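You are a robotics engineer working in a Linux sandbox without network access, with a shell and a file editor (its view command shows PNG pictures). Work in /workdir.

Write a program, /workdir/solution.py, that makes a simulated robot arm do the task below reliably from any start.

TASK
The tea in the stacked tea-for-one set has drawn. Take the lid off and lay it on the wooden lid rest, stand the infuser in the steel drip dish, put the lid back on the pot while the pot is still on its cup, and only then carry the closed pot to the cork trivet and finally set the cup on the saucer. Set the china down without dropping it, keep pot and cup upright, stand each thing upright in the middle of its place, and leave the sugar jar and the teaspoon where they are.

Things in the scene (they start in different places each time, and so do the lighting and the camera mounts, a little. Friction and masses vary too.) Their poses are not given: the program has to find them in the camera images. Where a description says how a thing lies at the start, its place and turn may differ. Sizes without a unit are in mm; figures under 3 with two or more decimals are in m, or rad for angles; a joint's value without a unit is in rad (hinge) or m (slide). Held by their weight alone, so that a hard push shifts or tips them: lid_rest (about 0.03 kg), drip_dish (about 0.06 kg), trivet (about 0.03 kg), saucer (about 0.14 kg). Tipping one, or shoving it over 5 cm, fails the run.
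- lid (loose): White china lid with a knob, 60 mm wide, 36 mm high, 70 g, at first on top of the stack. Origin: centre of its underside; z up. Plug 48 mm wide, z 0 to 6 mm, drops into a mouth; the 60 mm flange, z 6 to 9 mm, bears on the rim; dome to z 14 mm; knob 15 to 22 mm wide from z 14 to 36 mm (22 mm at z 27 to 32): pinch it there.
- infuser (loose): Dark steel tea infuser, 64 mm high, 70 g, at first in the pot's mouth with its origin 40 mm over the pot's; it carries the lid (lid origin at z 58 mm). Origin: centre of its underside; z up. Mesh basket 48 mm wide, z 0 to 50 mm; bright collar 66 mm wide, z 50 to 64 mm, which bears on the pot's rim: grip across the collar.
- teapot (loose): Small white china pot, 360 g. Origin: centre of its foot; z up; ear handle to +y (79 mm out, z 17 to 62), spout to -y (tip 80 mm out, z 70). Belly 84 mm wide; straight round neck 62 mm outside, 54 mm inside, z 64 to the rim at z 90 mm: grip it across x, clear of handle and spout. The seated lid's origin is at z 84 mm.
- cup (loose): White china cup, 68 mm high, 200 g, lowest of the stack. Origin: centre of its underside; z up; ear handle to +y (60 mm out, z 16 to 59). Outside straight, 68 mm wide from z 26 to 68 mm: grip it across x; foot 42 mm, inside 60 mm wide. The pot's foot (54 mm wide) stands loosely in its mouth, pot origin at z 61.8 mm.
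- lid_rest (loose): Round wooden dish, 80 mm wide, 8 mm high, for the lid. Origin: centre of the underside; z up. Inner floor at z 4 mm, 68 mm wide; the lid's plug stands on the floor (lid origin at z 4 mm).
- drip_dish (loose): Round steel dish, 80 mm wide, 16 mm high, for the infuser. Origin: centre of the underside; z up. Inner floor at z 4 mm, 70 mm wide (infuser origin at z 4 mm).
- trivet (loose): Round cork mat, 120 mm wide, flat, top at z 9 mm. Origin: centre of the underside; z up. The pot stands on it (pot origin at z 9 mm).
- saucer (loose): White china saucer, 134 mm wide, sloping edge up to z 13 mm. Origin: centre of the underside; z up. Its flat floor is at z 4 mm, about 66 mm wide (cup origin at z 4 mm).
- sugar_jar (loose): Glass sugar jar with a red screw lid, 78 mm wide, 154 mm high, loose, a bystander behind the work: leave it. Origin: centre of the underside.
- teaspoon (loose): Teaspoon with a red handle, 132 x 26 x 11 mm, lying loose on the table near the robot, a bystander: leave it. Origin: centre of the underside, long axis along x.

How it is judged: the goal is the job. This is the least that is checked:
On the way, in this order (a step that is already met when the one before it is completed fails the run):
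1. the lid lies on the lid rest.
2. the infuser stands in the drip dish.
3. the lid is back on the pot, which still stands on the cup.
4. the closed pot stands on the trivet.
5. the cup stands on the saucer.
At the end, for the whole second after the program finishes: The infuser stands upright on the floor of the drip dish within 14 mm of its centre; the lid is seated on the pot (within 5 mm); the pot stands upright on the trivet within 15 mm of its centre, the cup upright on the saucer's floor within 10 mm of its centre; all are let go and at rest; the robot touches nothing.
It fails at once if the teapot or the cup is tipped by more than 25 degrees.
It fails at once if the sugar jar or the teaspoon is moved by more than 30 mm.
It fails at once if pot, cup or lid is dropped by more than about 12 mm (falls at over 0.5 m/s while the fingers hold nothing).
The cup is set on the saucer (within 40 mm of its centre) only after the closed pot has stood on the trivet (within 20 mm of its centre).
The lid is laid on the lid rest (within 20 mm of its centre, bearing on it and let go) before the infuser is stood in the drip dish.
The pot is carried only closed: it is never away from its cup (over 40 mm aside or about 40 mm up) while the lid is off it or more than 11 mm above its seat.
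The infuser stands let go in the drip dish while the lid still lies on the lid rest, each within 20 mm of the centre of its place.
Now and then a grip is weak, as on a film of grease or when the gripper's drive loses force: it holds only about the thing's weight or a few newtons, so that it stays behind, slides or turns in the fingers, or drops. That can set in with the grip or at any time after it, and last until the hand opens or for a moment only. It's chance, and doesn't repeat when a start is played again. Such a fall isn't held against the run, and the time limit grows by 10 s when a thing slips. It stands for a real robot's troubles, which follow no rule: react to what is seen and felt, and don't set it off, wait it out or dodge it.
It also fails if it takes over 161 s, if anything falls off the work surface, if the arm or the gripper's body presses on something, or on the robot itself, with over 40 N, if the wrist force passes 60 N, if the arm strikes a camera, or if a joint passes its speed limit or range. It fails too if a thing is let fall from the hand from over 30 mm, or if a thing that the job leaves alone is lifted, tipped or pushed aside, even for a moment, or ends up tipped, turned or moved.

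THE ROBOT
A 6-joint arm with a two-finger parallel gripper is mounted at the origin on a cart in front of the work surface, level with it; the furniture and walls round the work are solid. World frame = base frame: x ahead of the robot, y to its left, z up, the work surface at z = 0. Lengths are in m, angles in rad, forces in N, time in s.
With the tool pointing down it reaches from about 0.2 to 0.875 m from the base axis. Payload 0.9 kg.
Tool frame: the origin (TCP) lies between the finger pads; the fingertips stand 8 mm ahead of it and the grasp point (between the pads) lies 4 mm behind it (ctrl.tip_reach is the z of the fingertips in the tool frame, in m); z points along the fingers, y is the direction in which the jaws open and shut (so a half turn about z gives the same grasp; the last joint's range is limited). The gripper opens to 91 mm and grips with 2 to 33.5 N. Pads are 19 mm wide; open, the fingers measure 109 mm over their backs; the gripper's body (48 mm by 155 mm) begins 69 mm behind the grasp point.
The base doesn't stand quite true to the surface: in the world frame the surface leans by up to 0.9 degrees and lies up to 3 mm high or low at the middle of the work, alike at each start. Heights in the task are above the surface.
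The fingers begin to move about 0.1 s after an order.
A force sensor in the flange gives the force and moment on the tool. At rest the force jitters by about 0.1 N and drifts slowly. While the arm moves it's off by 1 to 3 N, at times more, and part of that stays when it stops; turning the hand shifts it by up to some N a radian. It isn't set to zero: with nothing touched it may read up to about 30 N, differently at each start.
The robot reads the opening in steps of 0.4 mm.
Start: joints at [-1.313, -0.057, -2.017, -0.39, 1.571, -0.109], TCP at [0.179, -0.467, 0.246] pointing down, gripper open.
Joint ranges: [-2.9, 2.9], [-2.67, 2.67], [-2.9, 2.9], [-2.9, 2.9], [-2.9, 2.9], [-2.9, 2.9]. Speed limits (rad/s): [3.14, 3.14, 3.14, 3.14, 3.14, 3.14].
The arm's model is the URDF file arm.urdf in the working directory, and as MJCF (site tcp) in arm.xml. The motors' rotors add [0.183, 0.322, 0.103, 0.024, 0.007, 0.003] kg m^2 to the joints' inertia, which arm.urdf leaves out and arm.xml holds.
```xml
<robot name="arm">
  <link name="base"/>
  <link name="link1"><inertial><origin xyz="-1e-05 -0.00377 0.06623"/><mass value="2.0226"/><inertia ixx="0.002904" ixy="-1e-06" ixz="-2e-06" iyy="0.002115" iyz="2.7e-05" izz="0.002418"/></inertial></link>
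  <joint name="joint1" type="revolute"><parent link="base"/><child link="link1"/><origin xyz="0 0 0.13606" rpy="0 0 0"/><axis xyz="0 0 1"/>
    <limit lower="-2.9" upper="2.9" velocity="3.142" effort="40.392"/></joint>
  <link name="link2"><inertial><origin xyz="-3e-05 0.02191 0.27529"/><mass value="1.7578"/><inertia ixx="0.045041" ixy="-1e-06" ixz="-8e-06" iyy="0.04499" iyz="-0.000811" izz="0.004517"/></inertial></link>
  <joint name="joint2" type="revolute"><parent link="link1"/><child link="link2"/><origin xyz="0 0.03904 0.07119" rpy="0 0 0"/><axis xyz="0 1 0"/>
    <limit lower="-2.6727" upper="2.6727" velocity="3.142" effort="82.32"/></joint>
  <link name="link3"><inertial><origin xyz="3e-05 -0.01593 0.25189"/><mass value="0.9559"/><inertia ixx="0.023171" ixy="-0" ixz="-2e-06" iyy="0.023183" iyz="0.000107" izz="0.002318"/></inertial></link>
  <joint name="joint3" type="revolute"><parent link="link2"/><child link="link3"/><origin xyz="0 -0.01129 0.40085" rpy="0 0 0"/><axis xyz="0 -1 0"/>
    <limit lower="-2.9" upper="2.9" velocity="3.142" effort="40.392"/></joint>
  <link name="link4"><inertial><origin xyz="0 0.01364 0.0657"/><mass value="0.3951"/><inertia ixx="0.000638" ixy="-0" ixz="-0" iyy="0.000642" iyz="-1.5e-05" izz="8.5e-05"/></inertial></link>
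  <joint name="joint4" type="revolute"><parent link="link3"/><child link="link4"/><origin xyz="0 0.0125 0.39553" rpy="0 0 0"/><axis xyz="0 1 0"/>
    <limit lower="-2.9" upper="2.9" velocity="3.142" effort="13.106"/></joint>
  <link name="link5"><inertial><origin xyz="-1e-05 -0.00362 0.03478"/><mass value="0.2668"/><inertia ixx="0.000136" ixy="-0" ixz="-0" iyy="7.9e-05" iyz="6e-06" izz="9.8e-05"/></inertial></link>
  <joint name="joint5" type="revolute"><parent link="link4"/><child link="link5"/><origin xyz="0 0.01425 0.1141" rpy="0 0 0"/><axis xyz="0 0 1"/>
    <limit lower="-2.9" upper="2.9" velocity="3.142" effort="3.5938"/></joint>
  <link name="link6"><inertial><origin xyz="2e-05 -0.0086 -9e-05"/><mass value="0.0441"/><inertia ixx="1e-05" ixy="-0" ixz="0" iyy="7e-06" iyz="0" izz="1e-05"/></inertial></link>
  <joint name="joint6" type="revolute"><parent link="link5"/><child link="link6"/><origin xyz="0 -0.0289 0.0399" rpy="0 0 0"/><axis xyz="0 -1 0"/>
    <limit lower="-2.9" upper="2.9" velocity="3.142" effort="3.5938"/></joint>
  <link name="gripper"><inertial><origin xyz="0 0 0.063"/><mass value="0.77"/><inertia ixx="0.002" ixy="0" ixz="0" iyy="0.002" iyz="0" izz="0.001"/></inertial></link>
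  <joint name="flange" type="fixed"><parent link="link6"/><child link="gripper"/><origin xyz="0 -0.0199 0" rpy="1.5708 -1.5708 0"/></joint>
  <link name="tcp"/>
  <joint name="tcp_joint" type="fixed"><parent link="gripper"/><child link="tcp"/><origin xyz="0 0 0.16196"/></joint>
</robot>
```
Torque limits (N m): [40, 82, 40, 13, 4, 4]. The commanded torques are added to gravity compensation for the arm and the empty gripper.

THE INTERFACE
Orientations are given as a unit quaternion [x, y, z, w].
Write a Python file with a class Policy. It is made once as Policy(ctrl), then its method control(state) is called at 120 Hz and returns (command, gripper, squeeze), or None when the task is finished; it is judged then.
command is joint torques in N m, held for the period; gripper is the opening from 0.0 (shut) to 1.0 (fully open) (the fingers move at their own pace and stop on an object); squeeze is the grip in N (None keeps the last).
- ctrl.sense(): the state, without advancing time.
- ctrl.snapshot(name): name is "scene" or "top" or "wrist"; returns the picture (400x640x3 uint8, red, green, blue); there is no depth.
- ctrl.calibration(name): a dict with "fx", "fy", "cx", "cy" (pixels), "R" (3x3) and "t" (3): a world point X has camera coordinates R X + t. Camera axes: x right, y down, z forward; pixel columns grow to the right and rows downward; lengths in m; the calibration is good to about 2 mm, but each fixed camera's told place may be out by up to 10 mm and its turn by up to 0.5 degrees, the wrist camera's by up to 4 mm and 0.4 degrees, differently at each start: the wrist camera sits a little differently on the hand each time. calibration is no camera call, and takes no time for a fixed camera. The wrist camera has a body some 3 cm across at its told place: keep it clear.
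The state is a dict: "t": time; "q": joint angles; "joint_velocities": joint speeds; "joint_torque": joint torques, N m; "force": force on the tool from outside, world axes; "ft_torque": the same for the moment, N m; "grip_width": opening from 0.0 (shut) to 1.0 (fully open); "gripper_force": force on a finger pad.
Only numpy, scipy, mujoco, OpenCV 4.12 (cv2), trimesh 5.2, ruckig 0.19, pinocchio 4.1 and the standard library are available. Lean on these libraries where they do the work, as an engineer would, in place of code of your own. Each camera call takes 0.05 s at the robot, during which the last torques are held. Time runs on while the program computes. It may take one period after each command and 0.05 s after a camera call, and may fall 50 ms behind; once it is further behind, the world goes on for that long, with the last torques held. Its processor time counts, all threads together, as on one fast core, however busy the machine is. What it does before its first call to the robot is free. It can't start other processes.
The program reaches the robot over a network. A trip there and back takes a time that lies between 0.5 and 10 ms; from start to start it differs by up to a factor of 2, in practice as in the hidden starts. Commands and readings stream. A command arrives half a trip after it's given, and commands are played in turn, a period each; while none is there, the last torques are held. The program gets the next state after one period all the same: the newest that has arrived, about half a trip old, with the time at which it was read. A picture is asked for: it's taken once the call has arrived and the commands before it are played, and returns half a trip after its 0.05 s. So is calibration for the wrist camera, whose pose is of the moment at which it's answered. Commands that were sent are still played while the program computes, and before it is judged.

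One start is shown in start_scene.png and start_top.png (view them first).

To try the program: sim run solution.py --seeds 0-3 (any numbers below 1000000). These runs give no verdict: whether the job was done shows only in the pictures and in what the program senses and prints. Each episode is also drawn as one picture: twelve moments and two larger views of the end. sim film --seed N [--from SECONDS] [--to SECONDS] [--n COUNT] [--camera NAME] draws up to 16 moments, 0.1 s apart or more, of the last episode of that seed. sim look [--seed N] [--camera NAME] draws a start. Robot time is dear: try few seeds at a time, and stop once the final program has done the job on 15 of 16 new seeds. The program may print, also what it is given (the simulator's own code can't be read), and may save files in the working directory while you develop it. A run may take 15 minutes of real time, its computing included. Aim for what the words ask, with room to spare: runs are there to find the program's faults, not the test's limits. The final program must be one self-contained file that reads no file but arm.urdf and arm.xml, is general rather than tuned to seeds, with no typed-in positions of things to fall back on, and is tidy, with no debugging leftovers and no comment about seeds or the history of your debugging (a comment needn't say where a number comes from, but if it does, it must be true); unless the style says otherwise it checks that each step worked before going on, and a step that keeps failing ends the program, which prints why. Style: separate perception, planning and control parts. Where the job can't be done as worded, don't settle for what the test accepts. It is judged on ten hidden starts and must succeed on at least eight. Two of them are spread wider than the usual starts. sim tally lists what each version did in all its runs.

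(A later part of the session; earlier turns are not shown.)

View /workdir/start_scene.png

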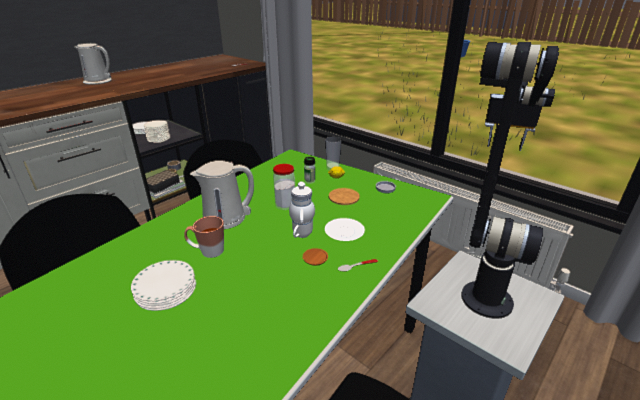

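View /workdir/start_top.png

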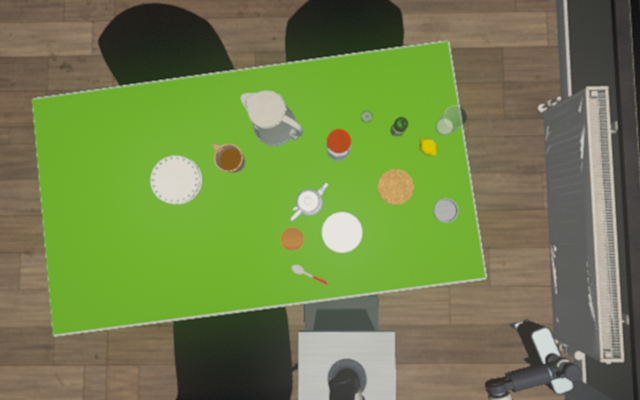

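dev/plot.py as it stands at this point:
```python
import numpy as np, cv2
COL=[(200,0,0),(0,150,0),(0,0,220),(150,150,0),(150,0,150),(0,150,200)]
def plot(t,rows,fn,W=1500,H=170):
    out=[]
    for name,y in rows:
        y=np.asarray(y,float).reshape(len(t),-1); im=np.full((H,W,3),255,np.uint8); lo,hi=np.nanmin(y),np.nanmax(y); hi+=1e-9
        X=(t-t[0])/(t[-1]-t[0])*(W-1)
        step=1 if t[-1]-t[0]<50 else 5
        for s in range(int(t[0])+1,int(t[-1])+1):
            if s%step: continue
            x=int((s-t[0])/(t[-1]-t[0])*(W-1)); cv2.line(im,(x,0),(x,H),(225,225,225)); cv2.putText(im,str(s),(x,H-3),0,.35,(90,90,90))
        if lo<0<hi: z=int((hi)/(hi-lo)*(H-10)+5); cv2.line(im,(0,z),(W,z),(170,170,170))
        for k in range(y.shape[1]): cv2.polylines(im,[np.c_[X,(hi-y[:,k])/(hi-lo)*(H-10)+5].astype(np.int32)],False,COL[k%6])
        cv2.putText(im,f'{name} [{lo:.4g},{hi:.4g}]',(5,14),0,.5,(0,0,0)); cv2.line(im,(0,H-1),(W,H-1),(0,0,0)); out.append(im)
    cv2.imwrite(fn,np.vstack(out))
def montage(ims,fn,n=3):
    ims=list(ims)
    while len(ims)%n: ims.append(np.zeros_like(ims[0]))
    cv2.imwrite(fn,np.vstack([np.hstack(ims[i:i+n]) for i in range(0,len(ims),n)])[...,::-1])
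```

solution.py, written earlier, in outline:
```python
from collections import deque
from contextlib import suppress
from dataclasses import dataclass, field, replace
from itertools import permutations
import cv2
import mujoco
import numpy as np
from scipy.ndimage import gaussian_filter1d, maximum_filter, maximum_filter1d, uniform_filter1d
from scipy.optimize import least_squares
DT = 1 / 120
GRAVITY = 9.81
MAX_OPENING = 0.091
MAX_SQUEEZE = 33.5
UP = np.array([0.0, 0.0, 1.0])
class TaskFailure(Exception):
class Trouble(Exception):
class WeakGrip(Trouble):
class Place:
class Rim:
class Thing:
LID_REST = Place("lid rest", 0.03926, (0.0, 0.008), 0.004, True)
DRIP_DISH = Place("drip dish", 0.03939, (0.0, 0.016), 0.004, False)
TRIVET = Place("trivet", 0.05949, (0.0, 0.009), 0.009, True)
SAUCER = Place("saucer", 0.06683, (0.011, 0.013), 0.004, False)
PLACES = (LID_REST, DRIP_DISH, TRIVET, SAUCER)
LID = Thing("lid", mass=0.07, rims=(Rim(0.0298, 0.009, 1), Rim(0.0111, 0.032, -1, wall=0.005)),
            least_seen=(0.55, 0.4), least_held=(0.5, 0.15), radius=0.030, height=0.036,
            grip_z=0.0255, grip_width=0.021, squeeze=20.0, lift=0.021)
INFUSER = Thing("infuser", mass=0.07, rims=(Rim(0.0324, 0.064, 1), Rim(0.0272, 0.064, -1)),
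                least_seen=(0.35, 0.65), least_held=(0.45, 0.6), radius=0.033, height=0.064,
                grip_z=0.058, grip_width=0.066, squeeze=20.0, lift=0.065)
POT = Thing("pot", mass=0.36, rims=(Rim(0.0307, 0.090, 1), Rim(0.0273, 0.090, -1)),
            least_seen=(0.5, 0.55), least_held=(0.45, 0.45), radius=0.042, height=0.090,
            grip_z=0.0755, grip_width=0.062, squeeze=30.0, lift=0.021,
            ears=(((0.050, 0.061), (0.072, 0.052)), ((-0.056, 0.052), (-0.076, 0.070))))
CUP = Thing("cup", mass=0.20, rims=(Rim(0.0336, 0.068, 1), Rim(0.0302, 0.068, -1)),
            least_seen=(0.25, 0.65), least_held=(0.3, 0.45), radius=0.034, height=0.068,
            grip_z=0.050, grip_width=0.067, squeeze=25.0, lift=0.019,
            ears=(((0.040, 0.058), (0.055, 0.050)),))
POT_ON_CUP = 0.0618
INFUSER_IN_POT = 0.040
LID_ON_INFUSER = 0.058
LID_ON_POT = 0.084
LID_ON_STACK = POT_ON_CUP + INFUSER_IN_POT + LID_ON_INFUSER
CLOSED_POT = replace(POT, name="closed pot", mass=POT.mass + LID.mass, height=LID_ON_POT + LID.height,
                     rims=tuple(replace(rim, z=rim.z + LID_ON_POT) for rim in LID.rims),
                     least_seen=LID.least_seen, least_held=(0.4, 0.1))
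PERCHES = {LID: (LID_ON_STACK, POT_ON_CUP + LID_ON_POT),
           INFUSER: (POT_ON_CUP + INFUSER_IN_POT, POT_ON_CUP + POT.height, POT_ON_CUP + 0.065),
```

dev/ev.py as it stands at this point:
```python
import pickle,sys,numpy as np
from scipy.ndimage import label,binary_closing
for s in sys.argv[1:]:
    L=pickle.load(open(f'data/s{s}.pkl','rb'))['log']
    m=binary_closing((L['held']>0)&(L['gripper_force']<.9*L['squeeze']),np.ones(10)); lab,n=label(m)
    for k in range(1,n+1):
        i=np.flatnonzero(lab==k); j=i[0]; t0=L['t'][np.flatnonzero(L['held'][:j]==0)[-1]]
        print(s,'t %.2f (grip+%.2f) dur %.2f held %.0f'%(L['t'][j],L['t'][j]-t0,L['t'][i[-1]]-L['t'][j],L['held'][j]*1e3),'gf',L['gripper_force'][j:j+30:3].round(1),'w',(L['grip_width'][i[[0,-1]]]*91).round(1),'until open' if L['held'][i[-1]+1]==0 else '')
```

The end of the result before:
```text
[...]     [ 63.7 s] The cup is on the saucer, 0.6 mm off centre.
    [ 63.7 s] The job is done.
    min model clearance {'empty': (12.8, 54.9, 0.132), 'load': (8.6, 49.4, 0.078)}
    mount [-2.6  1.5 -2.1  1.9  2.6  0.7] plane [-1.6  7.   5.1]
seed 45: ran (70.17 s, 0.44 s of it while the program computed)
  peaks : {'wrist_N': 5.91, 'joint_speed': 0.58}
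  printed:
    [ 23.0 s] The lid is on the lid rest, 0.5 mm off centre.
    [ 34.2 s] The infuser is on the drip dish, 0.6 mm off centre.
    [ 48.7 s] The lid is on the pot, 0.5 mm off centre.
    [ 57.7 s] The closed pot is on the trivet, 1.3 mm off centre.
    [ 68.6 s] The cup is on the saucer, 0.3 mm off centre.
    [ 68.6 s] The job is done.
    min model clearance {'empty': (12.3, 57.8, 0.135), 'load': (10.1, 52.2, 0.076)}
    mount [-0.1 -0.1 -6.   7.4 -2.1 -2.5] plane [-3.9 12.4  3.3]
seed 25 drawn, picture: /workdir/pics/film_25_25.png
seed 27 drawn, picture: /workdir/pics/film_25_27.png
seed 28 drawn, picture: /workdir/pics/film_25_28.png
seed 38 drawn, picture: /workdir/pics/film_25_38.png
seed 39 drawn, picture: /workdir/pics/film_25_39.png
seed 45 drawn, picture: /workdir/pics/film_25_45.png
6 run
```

```bash
cd /workdir; cat > dev/ends.py <<'E'
import pickle,sys
sys.path.insert(0,'.'); from solution import *; from plot import *
out=[]
def reds(im):
    f=im.astype(float); m=((f[...,0]>1.9*f[...,1])&(f[...,0]>1.9*f[...,2])&(f[...,0]>110)).astype(np.uint8); n,l,st,c=cv2.connectedComponentsWithStats(cv2.dilate(m,np.ones((5,5))))
    w=np.clip(f[...,0]-f[...,1],0,None); yy,xx=np.indices(w.shape); return [np.array([(w*xx)[l==k].sum(),(w*yy)[l==k].sum()])/w[l==k].sum() for k in range(1,n) if st[k,4]>60]
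for s in sys.argv[2:]:
    D=pickle.load(open(f'data/s{s}.pkl','rb')); P=D['pics']; a=cv2.imdecode(P[0]['im'],1); b=cv2.imdecode(P[-1]['im'],1); v=View(a,P[0]['cal']); L=D['log']
    rb=reds(b); print(s,'red blobs (jar, spoon, mug) moved mm:',[round(float(3.3*min(np.linalg.norm(p-q) for q in rb)),1) if rb else None for p in reds(a)])
    if sys.argv[1]=='map':
        for c in D['world']['clutter']: cv2.circle(a,v.project(np.r_[c[:2],0]).astype(int),1,(255,0,255) if c[3]>.05 else (0,0,255),-1)
        for p in L['tcp'][L['held']>0][::6]: cv2.circle(a,v.project(p*[1,1,0]).astype(int),1,(0,0,0),-1)
        out.append(cv2.resize(a[70:330,150:510],None,fx=1.6,fy=1.6))
    else:
        w=cv2.imdecode(P[-2]['im'],1)[60:340,190:470]
        im=np.hstack([a[70:330,170:500],b[70:330,170:500],cv2.resize(w,(260,260))]); cv2.putText(im,s,(5,20),0,.7,(255,255,0),2); out.append(im)
montage(out,'m.png',3 if sys.argv[1]=='map' else 2)
E
python dev/ends.py map 25 27 28 38 39 45
cat > dev/fing.py <<'E'
import pickle,sys
sys.path.insert(0,'.'); from solution import *
np.set_printoptions(precision=1,suppress=True,linewidth=200)
for s in sys.argv[1:]:
    D=pickle.load(open(f'data/s{s}.pkl','rb')); P=D['pics']; mount=P[9]['mount']
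    g=np.max([View(cv2.imdecode(p['im'],1),p['cal']).green for p in P[1:8]],0); g=cv2.resize(g,None,fx=4,fy=4); m=g<32; m[:720]=0
    o=[]
    for mt in (np.zeros(6),mount):
        v=View(cv2.imdecode(P[1]['im'],1),P[1]['cal'],mt); tp,R=P[1]['tool']; q=[]
        for half in (slice(400,1280),slice(1280,2200)):
            yy,xx=np.nonzero(m[:,half]); k=(yy>=yy.min()+8)&(yy<yy.min()+14); px=(np.array([xx[k].mean()+half.start,yy.min()])+.5)/4-.5
            q.append((v.on_plane(px,tp+.008*R[:,2],R[:,2])[0]-tp)@R*1e3)
        o.append(np.r_[(q[0]+q[1])[:2]/2,q[1][1]-q[0][1]])
    print(s,'mount z %.1f'%(mount[2]*1e3),'told',o[0],'corrected',o[1],'lean',D['log']['pose'][:1700,4].sum()>0)
E
python dev/fing.py 9 10 11 12 25 27 28 38 39 45
```

View /workdir/m.png

```text
25 red blobs (jar, spoon, mug) moved mm: [0.0, 0.0]
27 red blobs (jar, spoon, mug) moved mm: [0.0, 0.1, 0.0]
28 red blobs (jar, spoon, mug) moved mm: [0.0, 0.0, 0.0]
38 red blobs (jar, spoon, mug) moved mm: [0.0, 12.2]
39 red blobs (jar, spoon, mug) moved mm: [0.0, 0.4, 0.1]
45 red blobs (jar, spoon, mug) moved mm: [0.0, 0.1, 0.0]
9 mount z 1.6 told [37.2 -4.1 12.9] corrected [38.1 -6.3 12.7] lean False
10 mount z -5.6 told [37.2 -5.9 12.3] corrected [38.9 -3.7 12.7] lean True
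11 mount z -4.7 told [37.2 -6.7 11.3] corrected [39.4 -8.2 11.6] lean False
12 mount z 0.5 told [37.2 -4.8 11. ] corrected [36.6 -5.1 11. ] lean True
25 mount z -3.1 told [37.2 -7.6 12. ] corrected [38.9 -5.1 12.2] lean True
27 mount z -5.0 told [37.2 -5.6 12.7] corrected [36.3 -8.6 13.1] lean True
28 mount z -1.7 told [37.2 -4.2  9.6] corrected [34.7 -2.7  9.8] lean True
38 mount z -2.5 told [37.2 -3.6 13.3] corrected [39.7 -4.9 13.5] lean True
39 mount z -2.1 told [37.2 -6.2 13. ] corrected [36.  -8.3 13.2] lean True
45 mount z -6.0 told [37.2 -6.2 13.1] corrected [38.8 -6.6 13.6] lean True
```

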